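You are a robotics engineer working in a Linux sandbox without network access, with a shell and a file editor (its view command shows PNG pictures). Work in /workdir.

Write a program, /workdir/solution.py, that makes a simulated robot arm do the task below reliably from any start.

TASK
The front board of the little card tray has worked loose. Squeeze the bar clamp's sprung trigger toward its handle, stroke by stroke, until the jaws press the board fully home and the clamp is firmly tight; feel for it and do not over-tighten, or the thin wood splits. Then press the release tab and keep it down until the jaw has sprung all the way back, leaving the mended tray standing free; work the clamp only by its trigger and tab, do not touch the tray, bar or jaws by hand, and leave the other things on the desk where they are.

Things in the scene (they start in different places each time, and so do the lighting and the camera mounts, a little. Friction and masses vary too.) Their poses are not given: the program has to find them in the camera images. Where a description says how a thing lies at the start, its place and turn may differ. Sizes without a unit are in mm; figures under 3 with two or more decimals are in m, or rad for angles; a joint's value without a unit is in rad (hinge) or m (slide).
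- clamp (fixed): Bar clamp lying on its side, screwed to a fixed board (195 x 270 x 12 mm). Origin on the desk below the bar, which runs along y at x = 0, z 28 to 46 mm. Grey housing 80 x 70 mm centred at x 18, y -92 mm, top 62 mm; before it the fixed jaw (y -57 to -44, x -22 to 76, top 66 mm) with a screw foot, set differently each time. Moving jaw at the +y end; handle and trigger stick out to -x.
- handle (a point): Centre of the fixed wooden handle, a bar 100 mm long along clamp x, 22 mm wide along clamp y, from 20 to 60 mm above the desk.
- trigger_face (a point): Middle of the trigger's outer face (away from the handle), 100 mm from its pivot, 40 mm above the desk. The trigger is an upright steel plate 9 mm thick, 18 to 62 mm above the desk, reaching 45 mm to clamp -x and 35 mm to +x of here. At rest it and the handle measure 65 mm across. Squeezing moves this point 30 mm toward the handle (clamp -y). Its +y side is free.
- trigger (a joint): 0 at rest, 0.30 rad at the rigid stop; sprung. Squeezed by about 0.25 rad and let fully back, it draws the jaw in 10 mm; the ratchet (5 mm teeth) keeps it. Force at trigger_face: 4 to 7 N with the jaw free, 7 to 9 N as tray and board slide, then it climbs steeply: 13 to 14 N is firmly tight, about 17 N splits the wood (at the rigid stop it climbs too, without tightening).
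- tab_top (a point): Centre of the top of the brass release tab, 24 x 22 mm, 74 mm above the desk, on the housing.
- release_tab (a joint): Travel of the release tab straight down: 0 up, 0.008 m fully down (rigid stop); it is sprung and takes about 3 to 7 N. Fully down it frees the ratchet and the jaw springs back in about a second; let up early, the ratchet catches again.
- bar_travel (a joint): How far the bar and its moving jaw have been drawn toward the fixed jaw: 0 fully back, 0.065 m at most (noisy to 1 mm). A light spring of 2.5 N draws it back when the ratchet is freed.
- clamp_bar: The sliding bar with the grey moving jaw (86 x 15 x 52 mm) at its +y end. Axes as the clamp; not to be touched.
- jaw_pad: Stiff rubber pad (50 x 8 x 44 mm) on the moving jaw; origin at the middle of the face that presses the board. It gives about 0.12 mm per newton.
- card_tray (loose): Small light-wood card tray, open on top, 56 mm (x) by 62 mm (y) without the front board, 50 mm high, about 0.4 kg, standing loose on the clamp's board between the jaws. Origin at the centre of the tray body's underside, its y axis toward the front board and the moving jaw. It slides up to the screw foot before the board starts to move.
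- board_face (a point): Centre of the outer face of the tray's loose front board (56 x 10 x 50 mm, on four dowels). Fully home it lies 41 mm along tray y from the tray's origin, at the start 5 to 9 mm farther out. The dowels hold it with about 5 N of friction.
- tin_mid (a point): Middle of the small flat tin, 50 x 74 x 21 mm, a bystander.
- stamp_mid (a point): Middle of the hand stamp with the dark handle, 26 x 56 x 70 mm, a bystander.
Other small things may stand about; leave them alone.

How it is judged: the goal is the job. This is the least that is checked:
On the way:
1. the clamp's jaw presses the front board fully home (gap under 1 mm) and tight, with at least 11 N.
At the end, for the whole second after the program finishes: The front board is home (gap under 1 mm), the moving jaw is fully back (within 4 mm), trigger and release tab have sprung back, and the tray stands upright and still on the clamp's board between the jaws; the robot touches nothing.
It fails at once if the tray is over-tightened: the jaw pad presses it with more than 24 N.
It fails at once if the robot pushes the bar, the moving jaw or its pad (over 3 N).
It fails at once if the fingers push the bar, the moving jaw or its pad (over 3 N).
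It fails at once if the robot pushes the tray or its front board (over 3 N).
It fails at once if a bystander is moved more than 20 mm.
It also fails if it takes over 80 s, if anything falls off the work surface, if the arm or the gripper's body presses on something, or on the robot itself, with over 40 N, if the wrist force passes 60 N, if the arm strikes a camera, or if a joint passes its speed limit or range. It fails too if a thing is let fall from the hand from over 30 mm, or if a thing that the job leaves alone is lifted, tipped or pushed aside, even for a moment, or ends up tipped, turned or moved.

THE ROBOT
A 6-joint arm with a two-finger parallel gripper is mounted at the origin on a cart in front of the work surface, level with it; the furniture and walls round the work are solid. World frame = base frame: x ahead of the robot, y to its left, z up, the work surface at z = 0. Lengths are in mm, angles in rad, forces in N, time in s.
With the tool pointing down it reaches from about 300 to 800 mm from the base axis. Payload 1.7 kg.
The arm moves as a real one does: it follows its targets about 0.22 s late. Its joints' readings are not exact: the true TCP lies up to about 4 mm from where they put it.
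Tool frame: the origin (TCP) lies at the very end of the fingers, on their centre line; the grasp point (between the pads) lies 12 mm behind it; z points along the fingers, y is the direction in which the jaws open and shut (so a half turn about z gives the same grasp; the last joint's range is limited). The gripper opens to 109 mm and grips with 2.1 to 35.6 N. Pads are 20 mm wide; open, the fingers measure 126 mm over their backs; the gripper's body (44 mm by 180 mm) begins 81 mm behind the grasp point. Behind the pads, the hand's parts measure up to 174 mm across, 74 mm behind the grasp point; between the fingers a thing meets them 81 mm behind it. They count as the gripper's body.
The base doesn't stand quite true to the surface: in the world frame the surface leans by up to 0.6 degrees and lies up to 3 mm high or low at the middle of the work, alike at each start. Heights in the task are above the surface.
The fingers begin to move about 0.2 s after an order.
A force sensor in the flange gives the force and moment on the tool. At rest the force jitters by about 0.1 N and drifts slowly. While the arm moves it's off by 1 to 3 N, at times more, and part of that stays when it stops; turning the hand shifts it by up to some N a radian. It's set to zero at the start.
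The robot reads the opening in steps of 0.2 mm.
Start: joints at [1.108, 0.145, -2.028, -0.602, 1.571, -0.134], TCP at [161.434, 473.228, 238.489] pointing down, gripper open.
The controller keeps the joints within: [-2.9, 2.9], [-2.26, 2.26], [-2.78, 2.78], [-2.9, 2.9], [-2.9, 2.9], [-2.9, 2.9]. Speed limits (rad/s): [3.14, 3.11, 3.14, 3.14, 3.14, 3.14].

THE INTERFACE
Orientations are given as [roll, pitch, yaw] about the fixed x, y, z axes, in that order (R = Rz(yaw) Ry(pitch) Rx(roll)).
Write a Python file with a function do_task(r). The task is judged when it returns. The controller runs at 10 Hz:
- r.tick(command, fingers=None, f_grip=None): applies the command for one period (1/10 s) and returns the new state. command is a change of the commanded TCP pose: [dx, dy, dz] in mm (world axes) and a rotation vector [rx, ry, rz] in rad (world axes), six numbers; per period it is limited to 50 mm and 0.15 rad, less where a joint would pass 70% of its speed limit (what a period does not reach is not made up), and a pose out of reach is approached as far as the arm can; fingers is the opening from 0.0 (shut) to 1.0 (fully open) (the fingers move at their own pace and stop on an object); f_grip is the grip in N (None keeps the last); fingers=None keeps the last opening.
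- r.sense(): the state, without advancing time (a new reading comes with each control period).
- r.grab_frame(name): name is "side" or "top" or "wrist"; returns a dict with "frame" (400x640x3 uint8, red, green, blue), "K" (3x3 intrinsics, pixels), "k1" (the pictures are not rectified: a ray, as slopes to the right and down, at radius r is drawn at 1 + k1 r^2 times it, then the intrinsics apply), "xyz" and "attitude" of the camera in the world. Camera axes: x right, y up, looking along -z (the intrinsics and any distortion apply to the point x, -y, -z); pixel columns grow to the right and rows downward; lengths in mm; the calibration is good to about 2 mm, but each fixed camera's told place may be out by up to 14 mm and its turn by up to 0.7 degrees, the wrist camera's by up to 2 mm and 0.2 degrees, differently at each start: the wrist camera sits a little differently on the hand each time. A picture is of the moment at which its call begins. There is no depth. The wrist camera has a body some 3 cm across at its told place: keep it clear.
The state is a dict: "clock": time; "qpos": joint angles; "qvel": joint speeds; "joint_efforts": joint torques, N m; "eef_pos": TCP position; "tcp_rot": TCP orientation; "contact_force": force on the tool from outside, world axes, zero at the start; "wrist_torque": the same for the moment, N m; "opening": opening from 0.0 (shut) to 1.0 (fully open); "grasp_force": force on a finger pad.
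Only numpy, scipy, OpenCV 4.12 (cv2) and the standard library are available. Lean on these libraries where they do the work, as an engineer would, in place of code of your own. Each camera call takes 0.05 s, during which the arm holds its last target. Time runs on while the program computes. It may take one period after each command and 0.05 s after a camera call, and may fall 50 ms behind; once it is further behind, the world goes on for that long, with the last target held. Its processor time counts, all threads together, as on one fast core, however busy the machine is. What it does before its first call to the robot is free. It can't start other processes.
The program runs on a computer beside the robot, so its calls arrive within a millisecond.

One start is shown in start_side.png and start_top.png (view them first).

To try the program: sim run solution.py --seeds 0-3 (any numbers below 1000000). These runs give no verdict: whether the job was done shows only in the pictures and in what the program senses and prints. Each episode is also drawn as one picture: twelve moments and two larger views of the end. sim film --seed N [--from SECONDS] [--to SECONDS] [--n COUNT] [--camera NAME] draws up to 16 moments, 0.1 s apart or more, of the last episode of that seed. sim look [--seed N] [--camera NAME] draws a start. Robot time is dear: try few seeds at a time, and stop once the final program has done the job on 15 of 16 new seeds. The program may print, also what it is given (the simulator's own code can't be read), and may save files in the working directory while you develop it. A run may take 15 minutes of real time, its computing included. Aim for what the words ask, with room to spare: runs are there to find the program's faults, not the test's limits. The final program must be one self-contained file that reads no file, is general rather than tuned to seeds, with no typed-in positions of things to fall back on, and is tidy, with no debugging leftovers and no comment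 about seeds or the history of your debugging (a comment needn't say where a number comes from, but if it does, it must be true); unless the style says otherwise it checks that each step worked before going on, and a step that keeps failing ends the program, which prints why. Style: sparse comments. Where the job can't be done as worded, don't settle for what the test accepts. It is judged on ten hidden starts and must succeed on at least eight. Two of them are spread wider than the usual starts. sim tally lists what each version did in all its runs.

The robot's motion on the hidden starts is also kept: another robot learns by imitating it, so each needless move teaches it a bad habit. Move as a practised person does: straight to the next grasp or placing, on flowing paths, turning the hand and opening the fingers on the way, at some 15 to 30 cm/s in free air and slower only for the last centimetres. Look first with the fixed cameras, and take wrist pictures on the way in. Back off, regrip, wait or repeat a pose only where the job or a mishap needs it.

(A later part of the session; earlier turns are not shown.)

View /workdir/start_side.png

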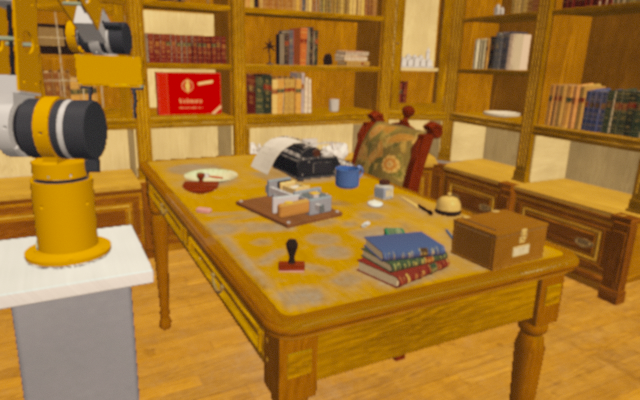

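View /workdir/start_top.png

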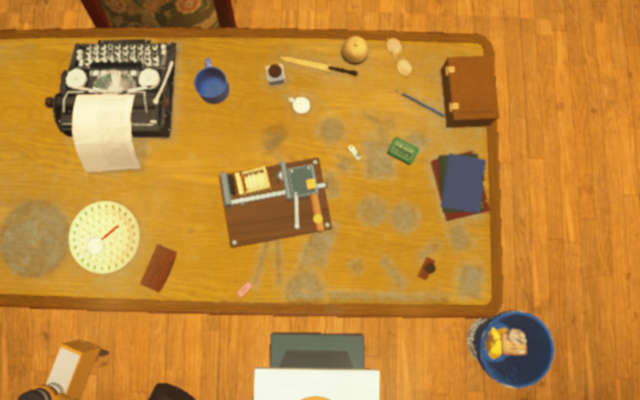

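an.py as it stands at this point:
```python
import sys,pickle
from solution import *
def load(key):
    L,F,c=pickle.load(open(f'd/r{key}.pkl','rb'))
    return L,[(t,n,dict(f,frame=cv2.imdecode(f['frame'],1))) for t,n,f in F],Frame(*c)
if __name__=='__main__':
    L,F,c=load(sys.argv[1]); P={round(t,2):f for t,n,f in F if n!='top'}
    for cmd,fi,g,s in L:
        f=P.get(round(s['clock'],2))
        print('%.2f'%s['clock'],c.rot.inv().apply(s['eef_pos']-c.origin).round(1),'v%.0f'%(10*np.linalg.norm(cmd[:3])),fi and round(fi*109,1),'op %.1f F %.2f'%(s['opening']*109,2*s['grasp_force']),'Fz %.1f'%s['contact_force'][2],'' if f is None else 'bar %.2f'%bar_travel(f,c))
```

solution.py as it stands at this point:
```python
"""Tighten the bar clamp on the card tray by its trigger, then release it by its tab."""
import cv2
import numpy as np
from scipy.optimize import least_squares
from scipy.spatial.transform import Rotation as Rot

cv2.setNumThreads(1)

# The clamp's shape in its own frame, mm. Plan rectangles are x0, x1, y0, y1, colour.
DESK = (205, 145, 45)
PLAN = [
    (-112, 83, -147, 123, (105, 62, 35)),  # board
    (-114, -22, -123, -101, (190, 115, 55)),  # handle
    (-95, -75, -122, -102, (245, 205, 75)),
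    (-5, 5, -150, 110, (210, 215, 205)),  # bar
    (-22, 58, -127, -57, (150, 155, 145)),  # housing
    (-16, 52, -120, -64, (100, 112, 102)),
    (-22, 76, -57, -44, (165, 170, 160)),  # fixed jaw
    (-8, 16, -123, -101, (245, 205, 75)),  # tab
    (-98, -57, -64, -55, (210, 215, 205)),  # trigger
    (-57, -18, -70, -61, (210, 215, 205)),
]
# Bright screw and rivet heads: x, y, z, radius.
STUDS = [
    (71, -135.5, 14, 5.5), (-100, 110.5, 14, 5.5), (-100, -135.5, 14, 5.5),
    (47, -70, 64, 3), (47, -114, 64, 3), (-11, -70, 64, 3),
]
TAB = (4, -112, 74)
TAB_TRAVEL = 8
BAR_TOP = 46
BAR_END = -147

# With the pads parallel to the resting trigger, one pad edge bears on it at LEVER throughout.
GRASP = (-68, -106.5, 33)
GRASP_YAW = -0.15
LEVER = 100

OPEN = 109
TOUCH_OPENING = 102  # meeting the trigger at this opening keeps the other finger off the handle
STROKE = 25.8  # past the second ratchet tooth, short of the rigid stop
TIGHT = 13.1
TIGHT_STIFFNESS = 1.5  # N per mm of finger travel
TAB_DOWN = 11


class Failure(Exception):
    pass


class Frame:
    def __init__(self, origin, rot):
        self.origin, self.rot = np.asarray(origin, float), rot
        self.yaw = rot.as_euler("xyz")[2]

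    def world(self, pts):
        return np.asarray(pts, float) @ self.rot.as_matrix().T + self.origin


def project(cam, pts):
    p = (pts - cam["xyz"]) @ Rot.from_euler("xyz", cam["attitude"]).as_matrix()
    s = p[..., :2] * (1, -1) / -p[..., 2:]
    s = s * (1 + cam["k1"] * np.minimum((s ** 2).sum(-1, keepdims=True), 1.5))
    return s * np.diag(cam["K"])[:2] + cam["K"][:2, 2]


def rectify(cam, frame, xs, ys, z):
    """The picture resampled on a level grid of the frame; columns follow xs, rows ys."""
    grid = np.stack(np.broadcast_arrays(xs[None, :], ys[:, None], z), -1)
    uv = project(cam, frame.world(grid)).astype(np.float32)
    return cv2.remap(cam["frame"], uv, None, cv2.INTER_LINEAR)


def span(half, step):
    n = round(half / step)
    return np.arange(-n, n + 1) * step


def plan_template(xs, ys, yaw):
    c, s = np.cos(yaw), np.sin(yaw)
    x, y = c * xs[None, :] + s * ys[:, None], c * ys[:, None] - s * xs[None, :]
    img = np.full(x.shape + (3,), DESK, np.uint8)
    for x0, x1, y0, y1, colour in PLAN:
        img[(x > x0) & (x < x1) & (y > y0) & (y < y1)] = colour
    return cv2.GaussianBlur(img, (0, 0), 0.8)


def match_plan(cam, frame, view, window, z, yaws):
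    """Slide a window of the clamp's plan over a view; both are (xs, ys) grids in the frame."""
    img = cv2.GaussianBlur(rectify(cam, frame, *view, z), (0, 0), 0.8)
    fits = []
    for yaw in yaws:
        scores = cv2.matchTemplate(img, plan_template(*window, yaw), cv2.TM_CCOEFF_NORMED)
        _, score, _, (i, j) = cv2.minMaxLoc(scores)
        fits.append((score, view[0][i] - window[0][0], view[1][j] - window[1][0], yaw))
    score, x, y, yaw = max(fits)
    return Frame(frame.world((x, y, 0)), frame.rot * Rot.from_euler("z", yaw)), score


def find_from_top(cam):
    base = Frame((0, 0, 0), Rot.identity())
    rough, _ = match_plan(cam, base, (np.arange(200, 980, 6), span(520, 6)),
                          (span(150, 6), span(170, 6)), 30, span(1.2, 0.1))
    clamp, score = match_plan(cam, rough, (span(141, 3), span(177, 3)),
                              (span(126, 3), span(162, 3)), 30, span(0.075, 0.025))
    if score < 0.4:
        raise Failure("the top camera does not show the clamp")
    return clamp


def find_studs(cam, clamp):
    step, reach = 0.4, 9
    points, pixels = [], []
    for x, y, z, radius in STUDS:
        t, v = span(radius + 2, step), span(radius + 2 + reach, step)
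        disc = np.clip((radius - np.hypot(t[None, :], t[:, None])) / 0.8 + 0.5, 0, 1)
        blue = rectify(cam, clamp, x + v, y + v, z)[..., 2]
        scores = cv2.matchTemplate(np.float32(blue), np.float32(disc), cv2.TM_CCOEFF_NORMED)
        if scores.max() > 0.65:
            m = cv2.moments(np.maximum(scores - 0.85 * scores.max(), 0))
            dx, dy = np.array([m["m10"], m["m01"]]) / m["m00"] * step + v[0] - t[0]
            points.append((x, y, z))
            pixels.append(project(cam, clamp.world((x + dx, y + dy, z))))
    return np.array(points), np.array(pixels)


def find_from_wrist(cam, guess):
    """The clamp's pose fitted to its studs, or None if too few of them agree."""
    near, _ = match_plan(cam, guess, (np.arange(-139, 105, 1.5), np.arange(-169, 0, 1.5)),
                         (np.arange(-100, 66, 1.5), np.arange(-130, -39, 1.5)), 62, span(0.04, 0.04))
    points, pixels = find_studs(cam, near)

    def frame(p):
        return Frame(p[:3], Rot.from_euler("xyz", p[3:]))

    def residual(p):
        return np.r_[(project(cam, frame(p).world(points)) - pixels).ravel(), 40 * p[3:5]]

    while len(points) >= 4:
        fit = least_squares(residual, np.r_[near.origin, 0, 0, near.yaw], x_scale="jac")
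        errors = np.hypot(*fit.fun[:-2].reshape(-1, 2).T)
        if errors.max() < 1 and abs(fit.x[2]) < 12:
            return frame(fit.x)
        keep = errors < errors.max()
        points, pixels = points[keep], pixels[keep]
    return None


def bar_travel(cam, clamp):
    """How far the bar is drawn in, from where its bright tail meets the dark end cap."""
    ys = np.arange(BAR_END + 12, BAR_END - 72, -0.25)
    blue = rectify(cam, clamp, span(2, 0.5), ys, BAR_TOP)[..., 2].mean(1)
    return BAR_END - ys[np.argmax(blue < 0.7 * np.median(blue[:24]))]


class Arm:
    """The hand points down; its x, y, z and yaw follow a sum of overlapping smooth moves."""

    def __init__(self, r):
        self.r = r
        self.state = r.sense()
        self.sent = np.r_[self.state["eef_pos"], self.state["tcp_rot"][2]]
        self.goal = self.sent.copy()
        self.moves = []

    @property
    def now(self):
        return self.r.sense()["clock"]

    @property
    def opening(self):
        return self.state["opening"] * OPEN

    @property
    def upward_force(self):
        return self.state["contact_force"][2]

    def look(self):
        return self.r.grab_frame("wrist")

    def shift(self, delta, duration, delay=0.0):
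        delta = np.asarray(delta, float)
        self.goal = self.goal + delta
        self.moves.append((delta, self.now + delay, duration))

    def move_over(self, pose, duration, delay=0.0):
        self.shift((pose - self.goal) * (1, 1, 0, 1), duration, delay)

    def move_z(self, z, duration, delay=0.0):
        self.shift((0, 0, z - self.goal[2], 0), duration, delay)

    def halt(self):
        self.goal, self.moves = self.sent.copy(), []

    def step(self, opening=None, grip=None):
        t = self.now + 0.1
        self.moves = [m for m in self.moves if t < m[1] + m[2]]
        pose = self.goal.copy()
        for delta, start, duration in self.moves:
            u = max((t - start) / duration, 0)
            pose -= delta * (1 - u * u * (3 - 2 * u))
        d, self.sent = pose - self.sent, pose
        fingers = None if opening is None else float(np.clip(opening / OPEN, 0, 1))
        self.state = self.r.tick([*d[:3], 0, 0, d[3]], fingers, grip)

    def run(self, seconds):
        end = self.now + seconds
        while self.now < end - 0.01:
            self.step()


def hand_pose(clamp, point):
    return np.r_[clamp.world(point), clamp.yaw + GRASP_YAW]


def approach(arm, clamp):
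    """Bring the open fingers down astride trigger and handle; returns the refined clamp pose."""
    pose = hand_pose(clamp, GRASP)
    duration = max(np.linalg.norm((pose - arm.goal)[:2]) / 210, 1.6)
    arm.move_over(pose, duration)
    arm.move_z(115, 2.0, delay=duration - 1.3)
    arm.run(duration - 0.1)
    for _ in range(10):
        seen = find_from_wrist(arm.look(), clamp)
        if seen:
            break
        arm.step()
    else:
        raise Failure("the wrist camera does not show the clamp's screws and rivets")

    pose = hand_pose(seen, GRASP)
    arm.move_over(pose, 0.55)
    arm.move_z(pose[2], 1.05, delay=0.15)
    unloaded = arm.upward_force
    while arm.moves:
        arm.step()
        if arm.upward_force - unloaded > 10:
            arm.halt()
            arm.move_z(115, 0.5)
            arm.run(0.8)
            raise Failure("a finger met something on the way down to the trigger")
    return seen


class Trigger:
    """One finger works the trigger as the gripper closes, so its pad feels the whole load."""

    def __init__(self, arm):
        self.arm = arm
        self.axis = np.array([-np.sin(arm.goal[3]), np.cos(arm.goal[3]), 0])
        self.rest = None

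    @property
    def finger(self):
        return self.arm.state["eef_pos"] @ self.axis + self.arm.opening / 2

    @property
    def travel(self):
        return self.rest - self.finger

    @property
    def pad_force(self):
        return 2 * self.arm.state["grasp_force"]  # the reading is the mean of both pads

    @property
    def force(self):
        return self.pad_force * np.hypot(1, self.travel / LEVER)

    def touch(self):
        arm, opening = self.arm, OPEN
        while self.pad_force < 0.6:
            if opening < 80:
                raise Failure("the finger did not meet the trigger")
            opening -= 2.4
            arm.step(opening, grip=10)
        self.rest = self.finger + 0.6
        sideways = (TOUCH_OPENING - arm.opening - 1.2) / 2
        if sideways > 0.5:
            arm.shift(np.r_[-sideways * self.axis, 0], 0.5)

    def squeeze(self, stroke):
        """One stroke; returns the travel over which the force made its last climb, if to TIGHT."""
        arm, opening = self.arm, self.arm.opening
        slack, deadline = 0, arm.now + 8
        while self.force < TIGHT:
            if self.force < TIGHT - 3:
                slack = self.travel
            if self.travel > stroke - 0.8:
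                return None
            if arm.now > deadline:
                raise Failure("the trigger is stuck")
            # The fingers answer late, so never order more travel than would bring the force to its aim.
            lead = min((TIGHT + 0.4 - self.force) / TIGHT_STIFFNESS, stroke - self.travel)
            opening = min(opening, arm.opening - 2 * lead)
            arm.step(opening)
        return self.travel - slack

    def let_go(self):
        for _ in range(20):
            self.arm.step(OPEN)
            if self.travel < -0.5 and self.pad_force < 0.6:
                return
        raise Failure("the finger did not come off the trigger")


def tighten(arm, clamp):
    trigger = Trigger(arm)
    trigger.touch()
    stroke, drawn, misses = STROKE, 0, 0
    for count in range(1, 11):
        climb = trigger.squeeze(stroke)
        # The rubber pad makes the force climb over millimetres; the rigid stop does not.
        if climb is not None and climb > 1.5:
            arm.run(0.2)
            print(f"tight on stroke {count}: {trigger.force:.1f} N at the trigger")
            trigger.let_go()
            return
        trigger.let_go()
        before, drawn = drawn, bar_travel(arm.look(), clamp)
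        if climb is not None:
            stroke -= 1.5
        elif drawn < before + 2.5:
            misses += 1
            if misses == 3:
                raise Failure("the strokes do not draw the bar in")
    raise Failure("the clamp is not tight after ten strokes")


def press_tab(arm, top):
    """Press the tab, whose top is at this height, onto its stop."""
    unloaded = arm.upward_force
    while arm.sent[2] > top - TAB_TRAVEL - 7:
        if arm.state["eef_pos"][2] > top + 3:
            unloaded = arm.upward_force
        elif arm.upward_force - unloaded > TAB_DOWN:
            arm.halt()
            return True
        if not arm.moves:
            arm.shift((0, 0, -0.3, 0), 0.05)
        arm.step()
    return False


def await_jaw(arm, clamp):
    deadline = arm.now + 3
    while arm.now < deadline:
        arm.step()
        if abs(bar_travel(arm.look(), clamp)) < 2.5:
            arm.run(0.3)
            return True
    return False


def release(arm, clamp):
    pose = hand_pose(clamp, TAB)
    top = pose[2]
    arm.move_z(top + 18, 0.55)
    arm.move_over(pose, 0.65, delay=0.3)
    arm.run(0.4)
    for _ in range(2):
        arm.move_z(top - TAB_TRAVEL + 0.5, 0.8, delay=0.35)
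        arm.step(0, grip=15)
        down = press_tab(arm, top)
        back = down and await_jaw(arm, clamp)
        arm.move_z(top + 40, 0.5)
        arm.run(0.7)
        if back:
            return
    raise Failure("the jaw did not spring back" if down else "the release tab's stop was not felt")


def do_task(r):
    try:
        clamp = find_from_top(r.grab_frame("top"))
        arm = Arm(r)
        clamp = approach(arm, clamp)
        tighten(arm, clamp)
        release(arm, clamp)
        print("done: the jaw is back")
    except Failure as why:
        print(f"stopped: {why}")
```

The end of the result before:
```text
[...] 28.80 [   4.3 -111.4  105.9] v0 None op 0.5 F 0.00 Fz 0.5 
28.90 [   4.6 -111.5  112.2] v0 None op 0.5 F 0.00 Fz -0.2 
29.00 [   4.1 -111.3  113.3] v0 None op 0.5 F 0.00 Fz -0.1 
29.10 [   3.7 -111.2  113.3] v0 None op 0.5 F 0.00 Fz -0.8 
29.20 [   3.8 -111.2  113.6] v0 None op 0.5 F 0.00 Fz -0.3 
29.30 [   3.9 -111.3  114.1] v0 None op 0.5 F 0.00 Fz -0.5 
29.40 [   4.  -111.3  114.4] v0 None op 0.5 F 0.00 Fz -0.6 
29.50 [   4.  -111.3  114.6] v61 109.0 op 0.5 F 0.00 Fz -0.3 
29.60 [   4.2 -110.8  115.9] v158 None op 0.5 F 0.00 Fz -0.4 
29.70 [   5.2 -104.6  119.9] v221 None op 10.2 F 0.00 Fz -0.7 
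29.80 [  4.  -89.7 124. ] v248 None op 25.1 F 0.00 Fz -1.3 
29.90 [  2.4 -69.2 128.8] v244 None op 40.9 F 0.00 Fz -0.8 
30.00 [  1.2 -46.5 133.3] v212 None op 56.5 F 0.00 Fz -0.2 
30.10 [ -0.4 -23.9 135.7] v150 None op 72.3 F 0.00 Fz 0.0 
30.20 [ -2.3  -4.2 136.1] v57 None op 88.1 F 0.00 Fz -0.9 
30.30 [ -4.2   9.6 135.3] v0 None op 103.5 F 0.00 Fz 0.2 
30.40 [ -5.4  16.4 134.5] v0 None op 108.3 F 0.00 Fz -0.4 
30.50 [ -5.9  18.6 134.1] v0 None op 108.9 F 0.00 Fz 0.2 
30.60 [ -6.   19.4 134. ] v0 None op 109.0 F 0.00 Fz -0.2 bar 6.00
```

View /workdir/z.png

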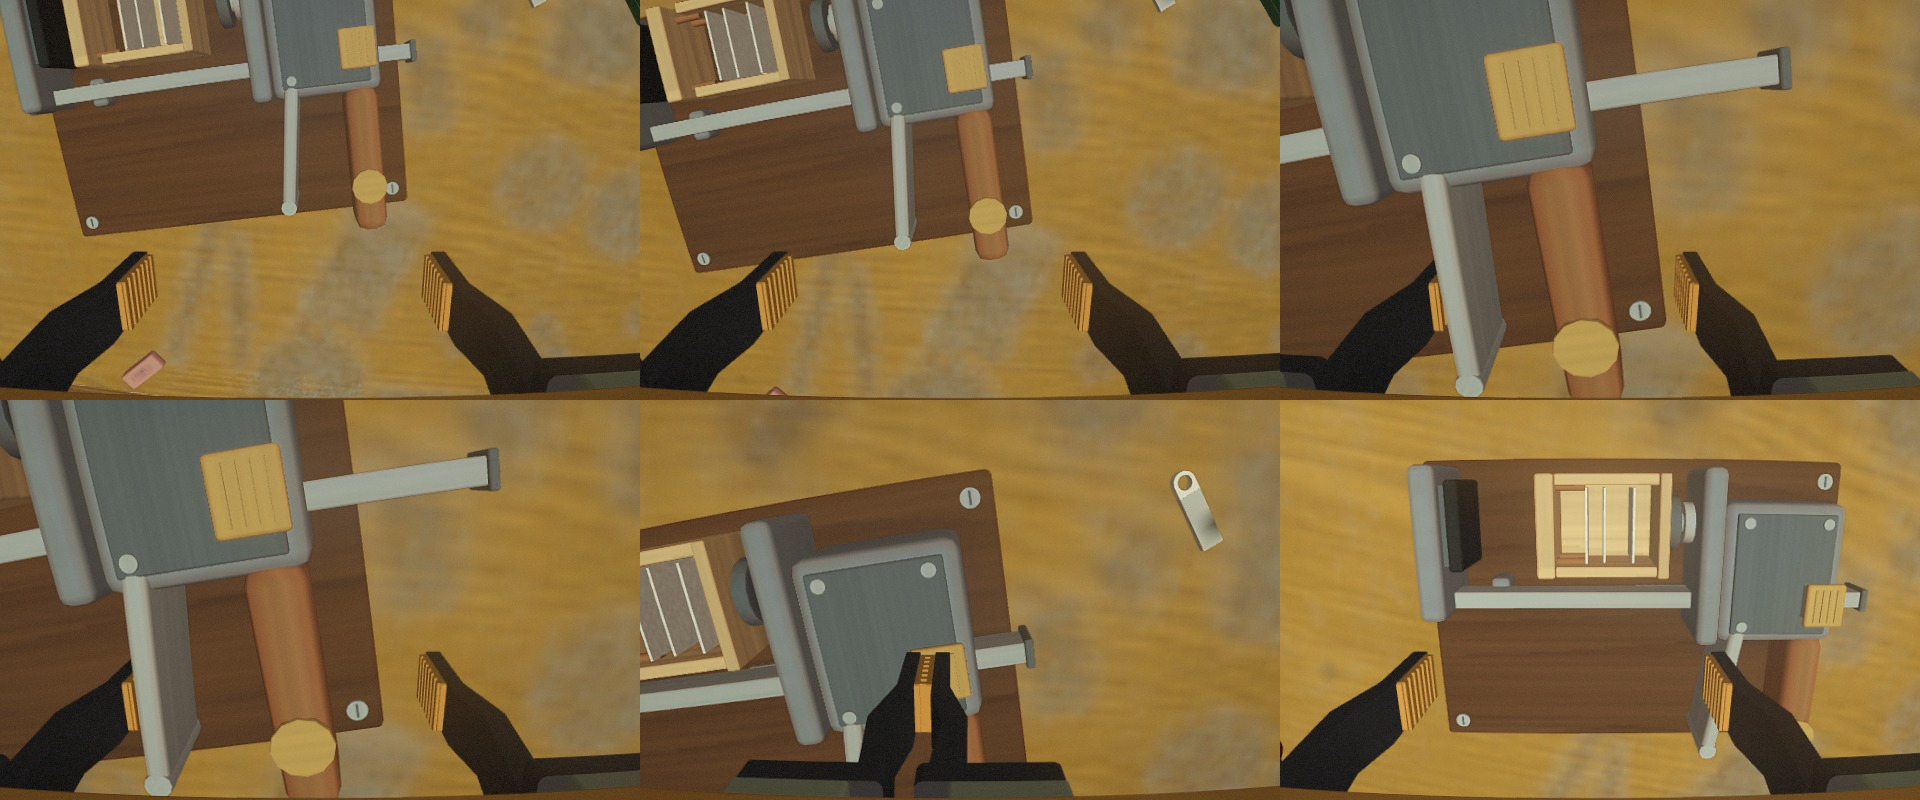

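```bash
cd /workdir; cat > t2.py <<'E'
from an import *
o=pickle.load(open('d/w0.pkl','rb'))
L,F,c=load(525030)
S={round(s['clock'],2):s for *_,s in L}
A=[(s,f) for s,f,k in o if k][0]
B=[(S[round(t,2)],f) for t,n,f in F if n=='wrist'][0]
ims=[]
for s,f in (A,B):
    T=Frame(s['eef_pos'],Rot.from_euler('xyz',s['tcp_rot']))
    print(T.rot.inv().apply(f['xyz']-T.origin))
    im=rectify(f,T,np.arange(-75,75,.1)*0+0,np.arange(1.),0) if 0 else rectify(f,T,np.arange(-15,15,.1),np.arange(-75,75,.1),0).transpose(1,0,2)[::-1].copy()
    for y in (-54.5,54.5): cv2.line(im,(int((y+75)*10),0),(int((y+75)*10),300),(0,255,0),1)
    cv2.line(im,(0,50),(1500,50),(0,255,0),1); ims.append(im)
f=[f for s,f,k in o if k][0]; s,ff=pickle.load(open('d/s0.pkl','rb')); g=find_from_wrist(f,find_from_top(ff['top']))
f=[f for s,f,k in o if k][2]; g=find_from_wrist(f,g)
print(bar_travel(f,g))
a=rectify(f,g,np.arange(-130,20,.1),np.arange(-135,-45,.1),62).copy()
for x in range(-130,20,10): cv2.line(a,((x+130)*10,0),((x+130)*10,900),(255,255,255) if x%50==0 else (0,160,0),1)
for y in range(-130,-45,10): cv2.line(a,(0,(y+135)*10),(1500,(y+135)*10),(255,255,255) if y%50==0 else (0,160,0),1)
cv2.imwrite('z.png',np.vstack(ims+[a])[...,::-1])
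for t,n,f in F:
    if n in('wrist','wristend'):
        g=find_from_wrist(f,c); print(t,len(find_studs(f,c)[0]),g and ((g.world(TAB)-c.world(TAB)).round(1),g.rot.as_euler('xyz').round(3),bar_travel(f,g)))
E
python3 t2.py | head -16
```

View /workdir/z.png

```text
[  72.36959266    9.78250594 -163.09109503]
[  72.36142678    9.77694616 -163.07704139]
2.75
2.75 3 None
2.9 3 None
3.05 4 (array([-0. , -0. ,  0.2]), array([0.002, 0.003, 0.239]), np.float64(3.0))
7.5 2 None
10.25 2 None
12.9 2 None
15.85 2 None
20.0 4 (array([-0.5, -2.1,  1.6]), array([0.005, 0.005, 0.237]), np.float64(2.75))
20.15 4 (array([-0.5, -2.1,  1.6]), array([0.005, 0.005, 0.237]), np.float64(2.75))
20.3 4 (array([-0.6, -2.1,  1.5]), array([0.005, 0.005, 0.237]), np.float64(2.75))
20.45 4 (array([-0.5, -2.1,  1.5]), array([0.005, 0.006, 0.238]), np.float64(2.75))
20.6 4 (array([-0.6, -2.1,  1.5]), array([0.005, 0.005, 0.237]), np.float64(2.75))
20.75 4 (array([-0.6, -2.1,  1.5]), array([0.005, 0.005, 0.237]), np.float64(2.75))
```

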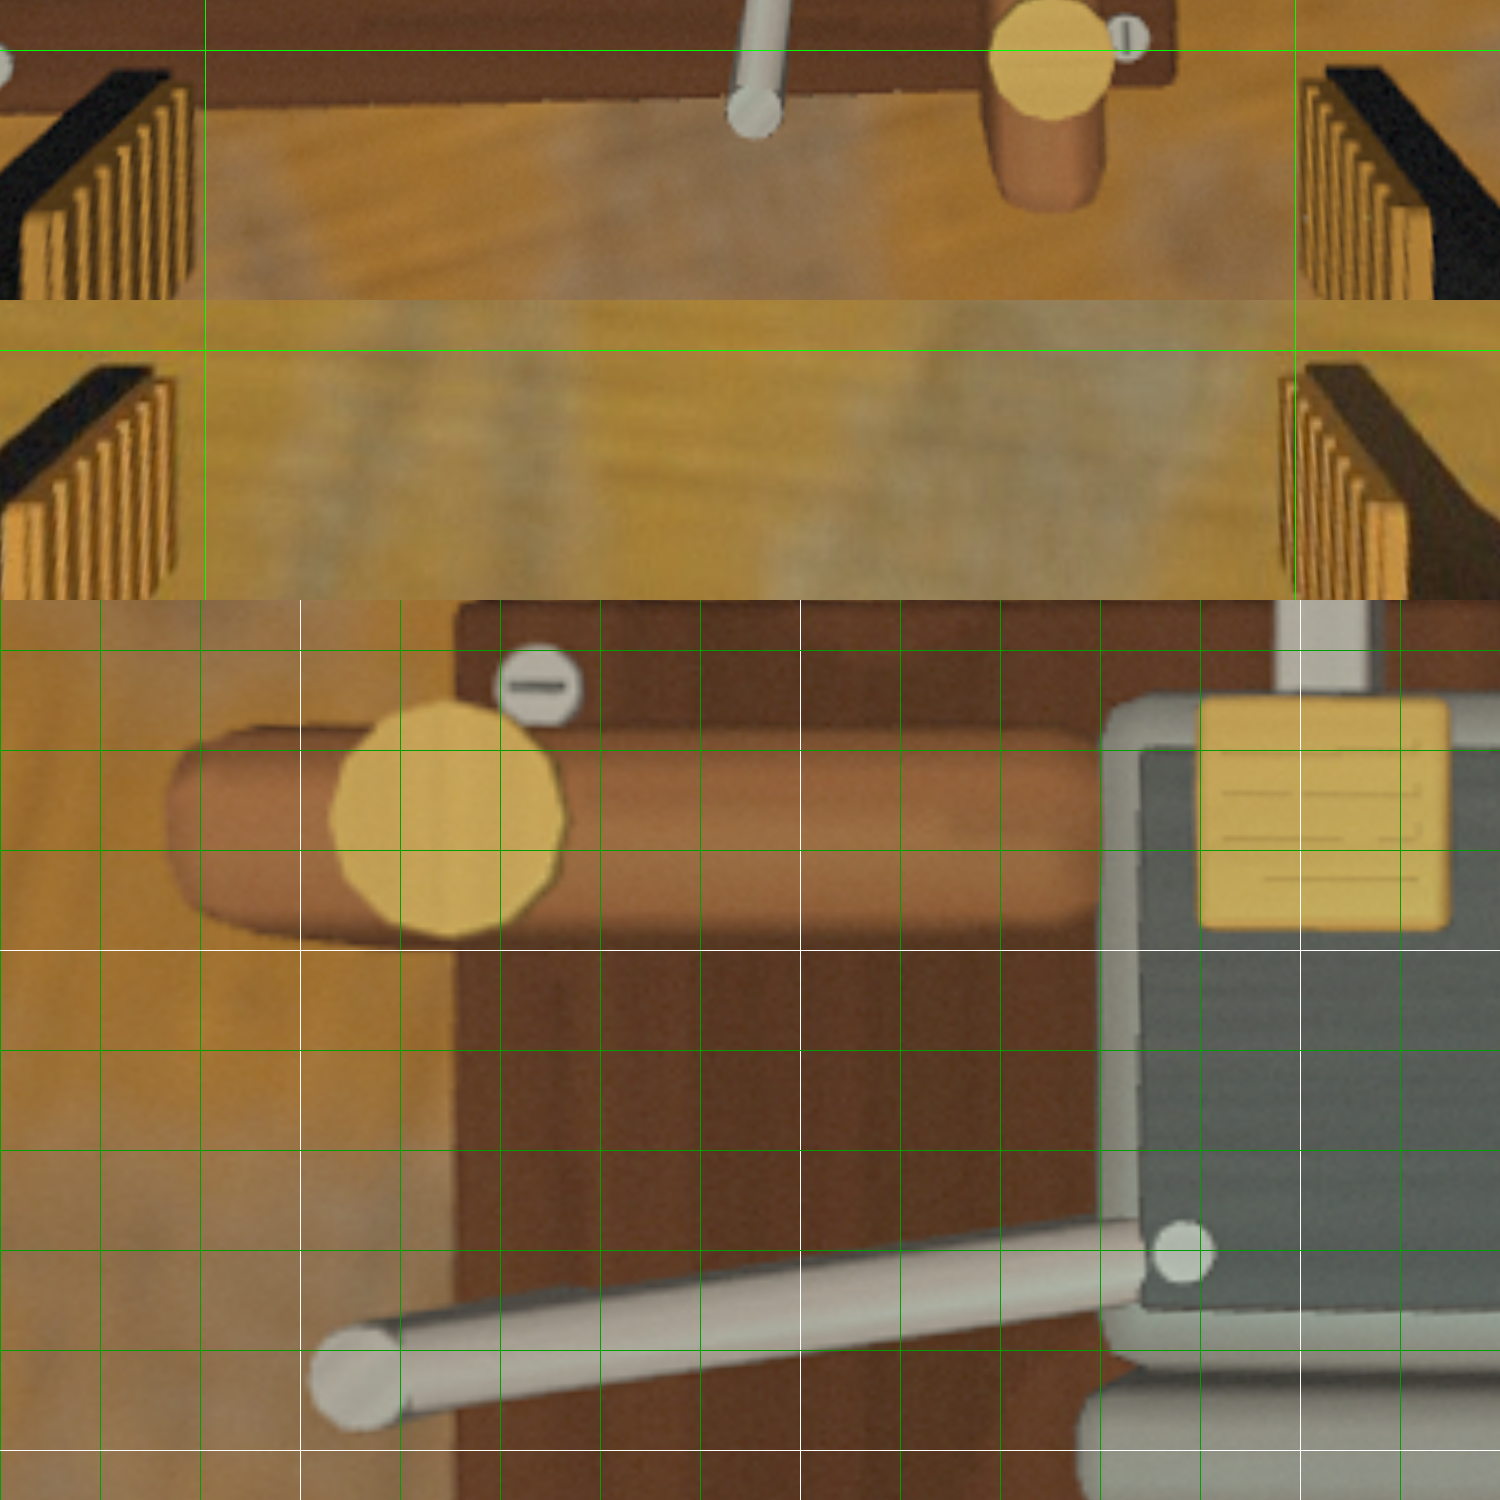

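```bash
cd /workdir; cat > ed.py <<'E'
s=open('solution.py').read()
def rep(a,b):
    global s
    assert s.count(a)==1,a
    s=s.replace(a,b)
def between(a,b,new):
    global s
    i=s.index(a); j=s.index(b,i); s=s[:i]+new+s[j:]
rep('BAR_END = -147','BAR_END = -149.8')
rep('GRASP = (-68, -106.5, 33)\n','GRASP = (-68, -107, 33)\nVIEWPOINT = (-52, -107, 115)\n')
rep('TIGHT = 13.1\n','TAKE_UP = 3  # idle travel before the trigger picks up the bar\nTIGHT = 13.1\n')
between('def find_studs','def find_from_wrist','''def find_marks(cam, clamp):
    """Those of the studs and the tab that show near their expected places: points and pixels."""
    step, reach = 0.4, 9
    marks = [(s[:3], s[3], (0, 0, 1), np.hypot) for s in STUDS]
    marks.append((TAB, 11.5, (1, 0, -1), lambda x, y: np.maximum(abs(x) - 0.5, abs(y) + 0.5)))
    points, pixels = [], []
    for (x, y, z), radius, channels, distance in marks:
        t, v = span(radius + 2, step), span(radius + 2 + reach, step)
        shape = np.clip((radius - distance(t[None, :], t[:, None])) / 0.8 + 0.5, 0, 1)
        patch = rectify(cam, clamp, x + v, y + v, z) @ np.float32(channels)
        scores = cv2.matchTemplate(patch, np.float32(shape), cv2.TM_CCOEFF_NORMED)
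        if scores.max() > 0.65:
            m = cv2.moments(np.maximum(scores - 0.85 * scores.max(), 0))
            dx, dy = np.array([m["m10"], m["m01"]]) / m["m00"] * step + v[0] - t[0]
            points.append((x, y, z))
            pixels.append(project(cam, clamp.world((x + dx, y + dy, z))))
    return np.array(points), np.array(pixels)


''')
rep('fitted to its studs','fitted to its marks'); rep('= find_studs(cam, near)','= find_marks(cam, near)')
rep('''    pose = hand_pose(clamp, GRASP)
    duration''','''    pose = hand_pose(clamp, VIEWPOINT)
    duration''')
rep('arm.move_z(115, 2.0, delay=duration - 1.3)\n    arm.run(duration - 0.1)','arm.move_z(pose[2], 2.0, delay=duration - 1.3)\n    arm.run(duration - 0.2)')
rep('arm.move_z(115, 0.5)','arm.move_z(VIEWPOINT[2], 0.5)')
rep('arm.move_over(pose, 0.55)','arm.move_over(pose, 0.6)')
between('    def squeeze','    def let_go','''    def squeeze(self):
        """One stroke, cut short when the force is reached; returns whether the clamp is tight."""
        arm, opening = self.arm, self.arm.opening
        slack, deadline = 0, arm.now + 8
        while self.force < TIGHT:
            if self.travel > STROKE - 0.8:
                return False
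            if arm.now > deadline:
                raise Failure("the trigger is stuck")
            if self.force < TIGHT - 3:
                slack = self.travel
            # The fingers answer late, so order no more travel than could bring the force to its aim.
            # Until the bar is picked up, the load that the ratchet holds cannot be felt.
            idle = max(TAKE_UP - self.travel, 0)
            load = max(self.force, 8) if idle else self.force
            lead = min(idle + (TIGHT + 0.4 - load) / TIGHT_STIFFNESS, STROKE - self.travel)
            opening = np.clip(arm.opening - 2 * lead, opening - 4.5, opening)
            arm.step(opening)
        # The rubber pad makes the force climb over millimetres; the trigger's rigid stop does not.
        return self.travel < STROKE - 3 or self.travel - slack > 1.5

''')
between('def tighten','def press_tab','''def tighten(arm, clamp):
    trigger = Trigger(arm)
    trigger.touch()
    drawn, misses = 0, 0
    for count in range(1, 11):
        if trigger.squeeze():
            arm.run(0.2)
            print(f"tight on stroke {count}: {trigger.force:.1f} N at the trigger")
            trigger.let_go()
            return
        trigger.let_go()
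        before, drawn = drawn, bar_travel(arm.look(), clamp)
        misses += drawn < before + 2.5
        if misses == 3:
            raise Failure("the strokes do not draw the bar in")
    raise Failure("the clamp is not tight after ten strokes")


''')
rep('''    deadline = arm.now + 3
''','''    clamp = find_from_wrist(arm.look(), clamp) or clamp
    deadline = arm.now + 3
''')
rep('top - TAB_TRAVEL + 0.5','top - TAB_TRAVEL + 1')
rep('(0, 0, -0.3, 0)','(0, 0, -0.35, 0)')
open('solution.py','w').write(s)
E
python3 ed.py; cat > t3.py <<'E'
from an import *
o=pickle.load(open('d/w0.pkl','rb')); s,ff=pickle.load(open('d/s0.pkl','rb')); c0=find_from_top(ff['top'])
L,F,c=load(525030); c1=find_from_top(F[0][2])
for f,k in [(f,c0) for s,f,k in o[20:60:2]]+[(f,c1) for t,n,f in F if n=='wrist'][:9]:
    g=find_from_wrist(f,k)
    if not g: print(None); continue
    p,u=find_marks(f,g); print(g.world(GRASP).round(1),round(g.yaw,3),len(p),(project(f,g.world(p))-u)[-1].round(2),p[-1],bar_travel(f,g))
E
python3 t3.py
```

```text
None
None
[507.8 -72.   29.7] -0.229 6 [ 0.08 -0.24] [   4. -112.   74.] -0.25
[507.4 -72.1  29.1] -0.229 7 [-0.05 -0.25] [   4. -112.   74.] 0.0
[507.1 -72.2  29.2] -0.229 7 [-0.11 -0.17] [   4. -112.   74.] 0.0
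[507.1 -72.2  29.1] -0.229 7 [-0.09 -0.15] [   4. -112.   74.] 0.0
[507.4 -72.2  29.2] -0.232 7 [-0.14 -0.09] [   4. -112.   74.] 0.0
[507.5 -72.8  29.5] -0.231 5 [ 0.07 -0.1 ] [   4. -112.   74.] 0.25
[507.7 -73.3  29.1] -0.231 6 [0.1  0.01] [   4. -112.   74.] 0.25
[507.8 -73.4  29.1] -0.232 6 [0.12 0.02] [   4. -112.   74.] 0.25
[507.7 -73.4  29.2] -0.231 6 [0.11 0.05] [   4. -112.   74.] 0.0
[507.5 -73.   29.7] -0.231 5 [ 0.16 -0.01] [   4. -112.   74.] 0.0
[507.4 -72.2  28.9] -0.235 7 [-0.37  0.03] [   4. -112.   74.] 0.25
[507.  -72.6  29.4] -0.228 7 [-0.13 -0.23] [   4. -112.   74.] -0.25
[506.9 -72.6  29.4] -0.228 7 [-0.13 -0.25] [   4. -112.   74.] 0.0
[506.6 -72.8  30. ] -0.229 6 [-0.2  -0.14] [   4. -112.   74.] 0.0
None
[505.9 -73.2  29.2] -0.228 7 [-0.67  0.33] [   4. -112.   74.] 0.0
[572.9  24.4  29.3] 0.237 4 [-0.29 -0.1 ] [   4. -112.   74.] 0.0
[572.8  24.2  29.8] 0.238 4 [-0.34 -0.11] [   4. -112.   74.] -0.25
[572.6  24.2  29.3] 0.239 5 [-0.57  0.08] [   4. -112.   74.] 0.0
None
None
None
None
[571.9  22.5  30.7] 0.237 4 [-0.16  0.25] [-11. -70.  64.] 0.0
[571.9  22.5  30.6] 0.237 4 [-0.15  0.21] [-11. -70.  64.] 0.0
```

```bash
cd /workdir; (cat solution.py; echo EXTRA=0; cat log.py) > run.py; sim run run.py --seeds 2-5; cat > sm.py <<'E'
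from an import *
ims=[]
for key in sys.argv[1:]:
    L,F,c=load(key); s=[x[3] for x in L]
    f=np.array([2*x['grasp_force'] for x in s]); op=np.array([x['opening']*109 for x in s]); fz=np.array([x['contact_force'][2] for x in s])
    i=np.argmax(f>.6); sq=op>20
    print(key,'looks',[round(t,2) for t,n,_ in F if n=='wrist' and t<s[i]['clock']],'touch op %.1f'%op[i],'min op %.1f'%op[sq&(f>4)].min(),'maxF %.1f at op %.1f'%(f[sq].max(),op[sq][f[sq].argmax()]),'tab %.1f'%fz[~sq].max(),'bar',[float(bar_travel(g,c).round(1)) for t,n,g in F if n=='wrist' and t>s[i]['clock']])
    ims.append(cv2.resize(F[-1][2]['frame'][20:260,100:620],None,fx=1.8,fy=1.8,interpolation=cv2.INTER_CUBIC))
while len(ims)%2: ims.append(ims[0]*0)
cv2.imwrite('z.png',np.vstack([np.hstack(ims[i:i+2]) for i in range(0,len(ims),2)])[...,::-1])
E
python3 sm.py $(ls -tr d/r*.pkl | tail -4 | sed 's/d\/r//;s/.pkl//')
```

View /workdir/z.png

```text
seed 2: ran (21.1 s)
  peaks (forces smoothed over 0.04 s; joint_speed as a share of its limit): {'wrist_N': 31.09, 'joint_speed': 0.24}
  printed:
    top err [-13.5  -7.3  -4.1] 0.006 clamp [543. 142.  -4.] -0.19
    tight on stroke 4: 13.2 N at the trigger
    done: the jaw is back
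    time 18.05
    log 39210
seed 3: ran (25.05 s)
  peaks (forces smoothed over 0.04 s; joint_speed as a share of its limit): {'wrist_N': 23.73, 'joint_speed': 0.24}
  printed:
    top err [-1.6 13.  -1.6] 0.004 clamp [640.  -8.  -2.] 0.05
    tight on stroke 5: 13.3 N at the trigger
    done: the jaw is back
    time 22.0
    log 40647
seed 4: ran (21.6 s)
  peaks (forces smoothed over 0.04 s; joint_speed as a share of its limit): {'wrist_N': 37.71, 'joint_speed': 0.25}
  printed:
    top err [ 9.5 -5.2 -5.1] 0.03 clamp [635. -11.  -5.] -0.2
    tight on stroke 4: 13.2 N at the trigger
    done: the jaw is back
    time 18.55
    log 40271
seed 5: ran (19.6 s)
  peaks (forces smoothed over 0.04 s; joint_speed as a share of its limit): {'wrist_N': 27.94, 'joint_speed': 0.23}
  printed:
    top err [ 1.5 -0.9 -5. ] 0.029 clamp [532. 206.  -5.] -0.1
    tight on stroke 4: 13.4 N at the trigger
    done: the jaw is back
    time 16.55
    log 37833
seed 2 drawn, picture: /workdir/pics/film_9_2.png
seed 3 drawn, picture: /workdir/pics/film_9_3.png
seed 4 drawn, picture: /workdir/pics/film_9_4.png
seed 5 drawn, picture: /workdir/pics/film_9_5.png
4 run
37833 looks [2.15] touch op 97.4 min op 44.7 maxF 13.4 at op 86.0 tab 19.2 bar [10.5, 20.5, 30.5, 9.8, 1.8]
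39210 looks [2.45] touch op 97.4 min op 46.8 maxF 13.1 at op 69.7 tab 22.9 bar [9.0, 19.0, 29.2, 0.5, 0.5]
40271 looks [3.15] touch op 95.0 min op 48.4 maxF 13.0 at op 64.7 tab 26.5 bar [10.5, 20.8, 30.8, 13.5, 2.0]
40647 looks [3.45] touch op 95.0 min op 43.0 maxF 13.2 at op 86.7 tab 16.3 bar [9.8, 19.8, 30.0, 40.0, 1.2, 1.2]
```

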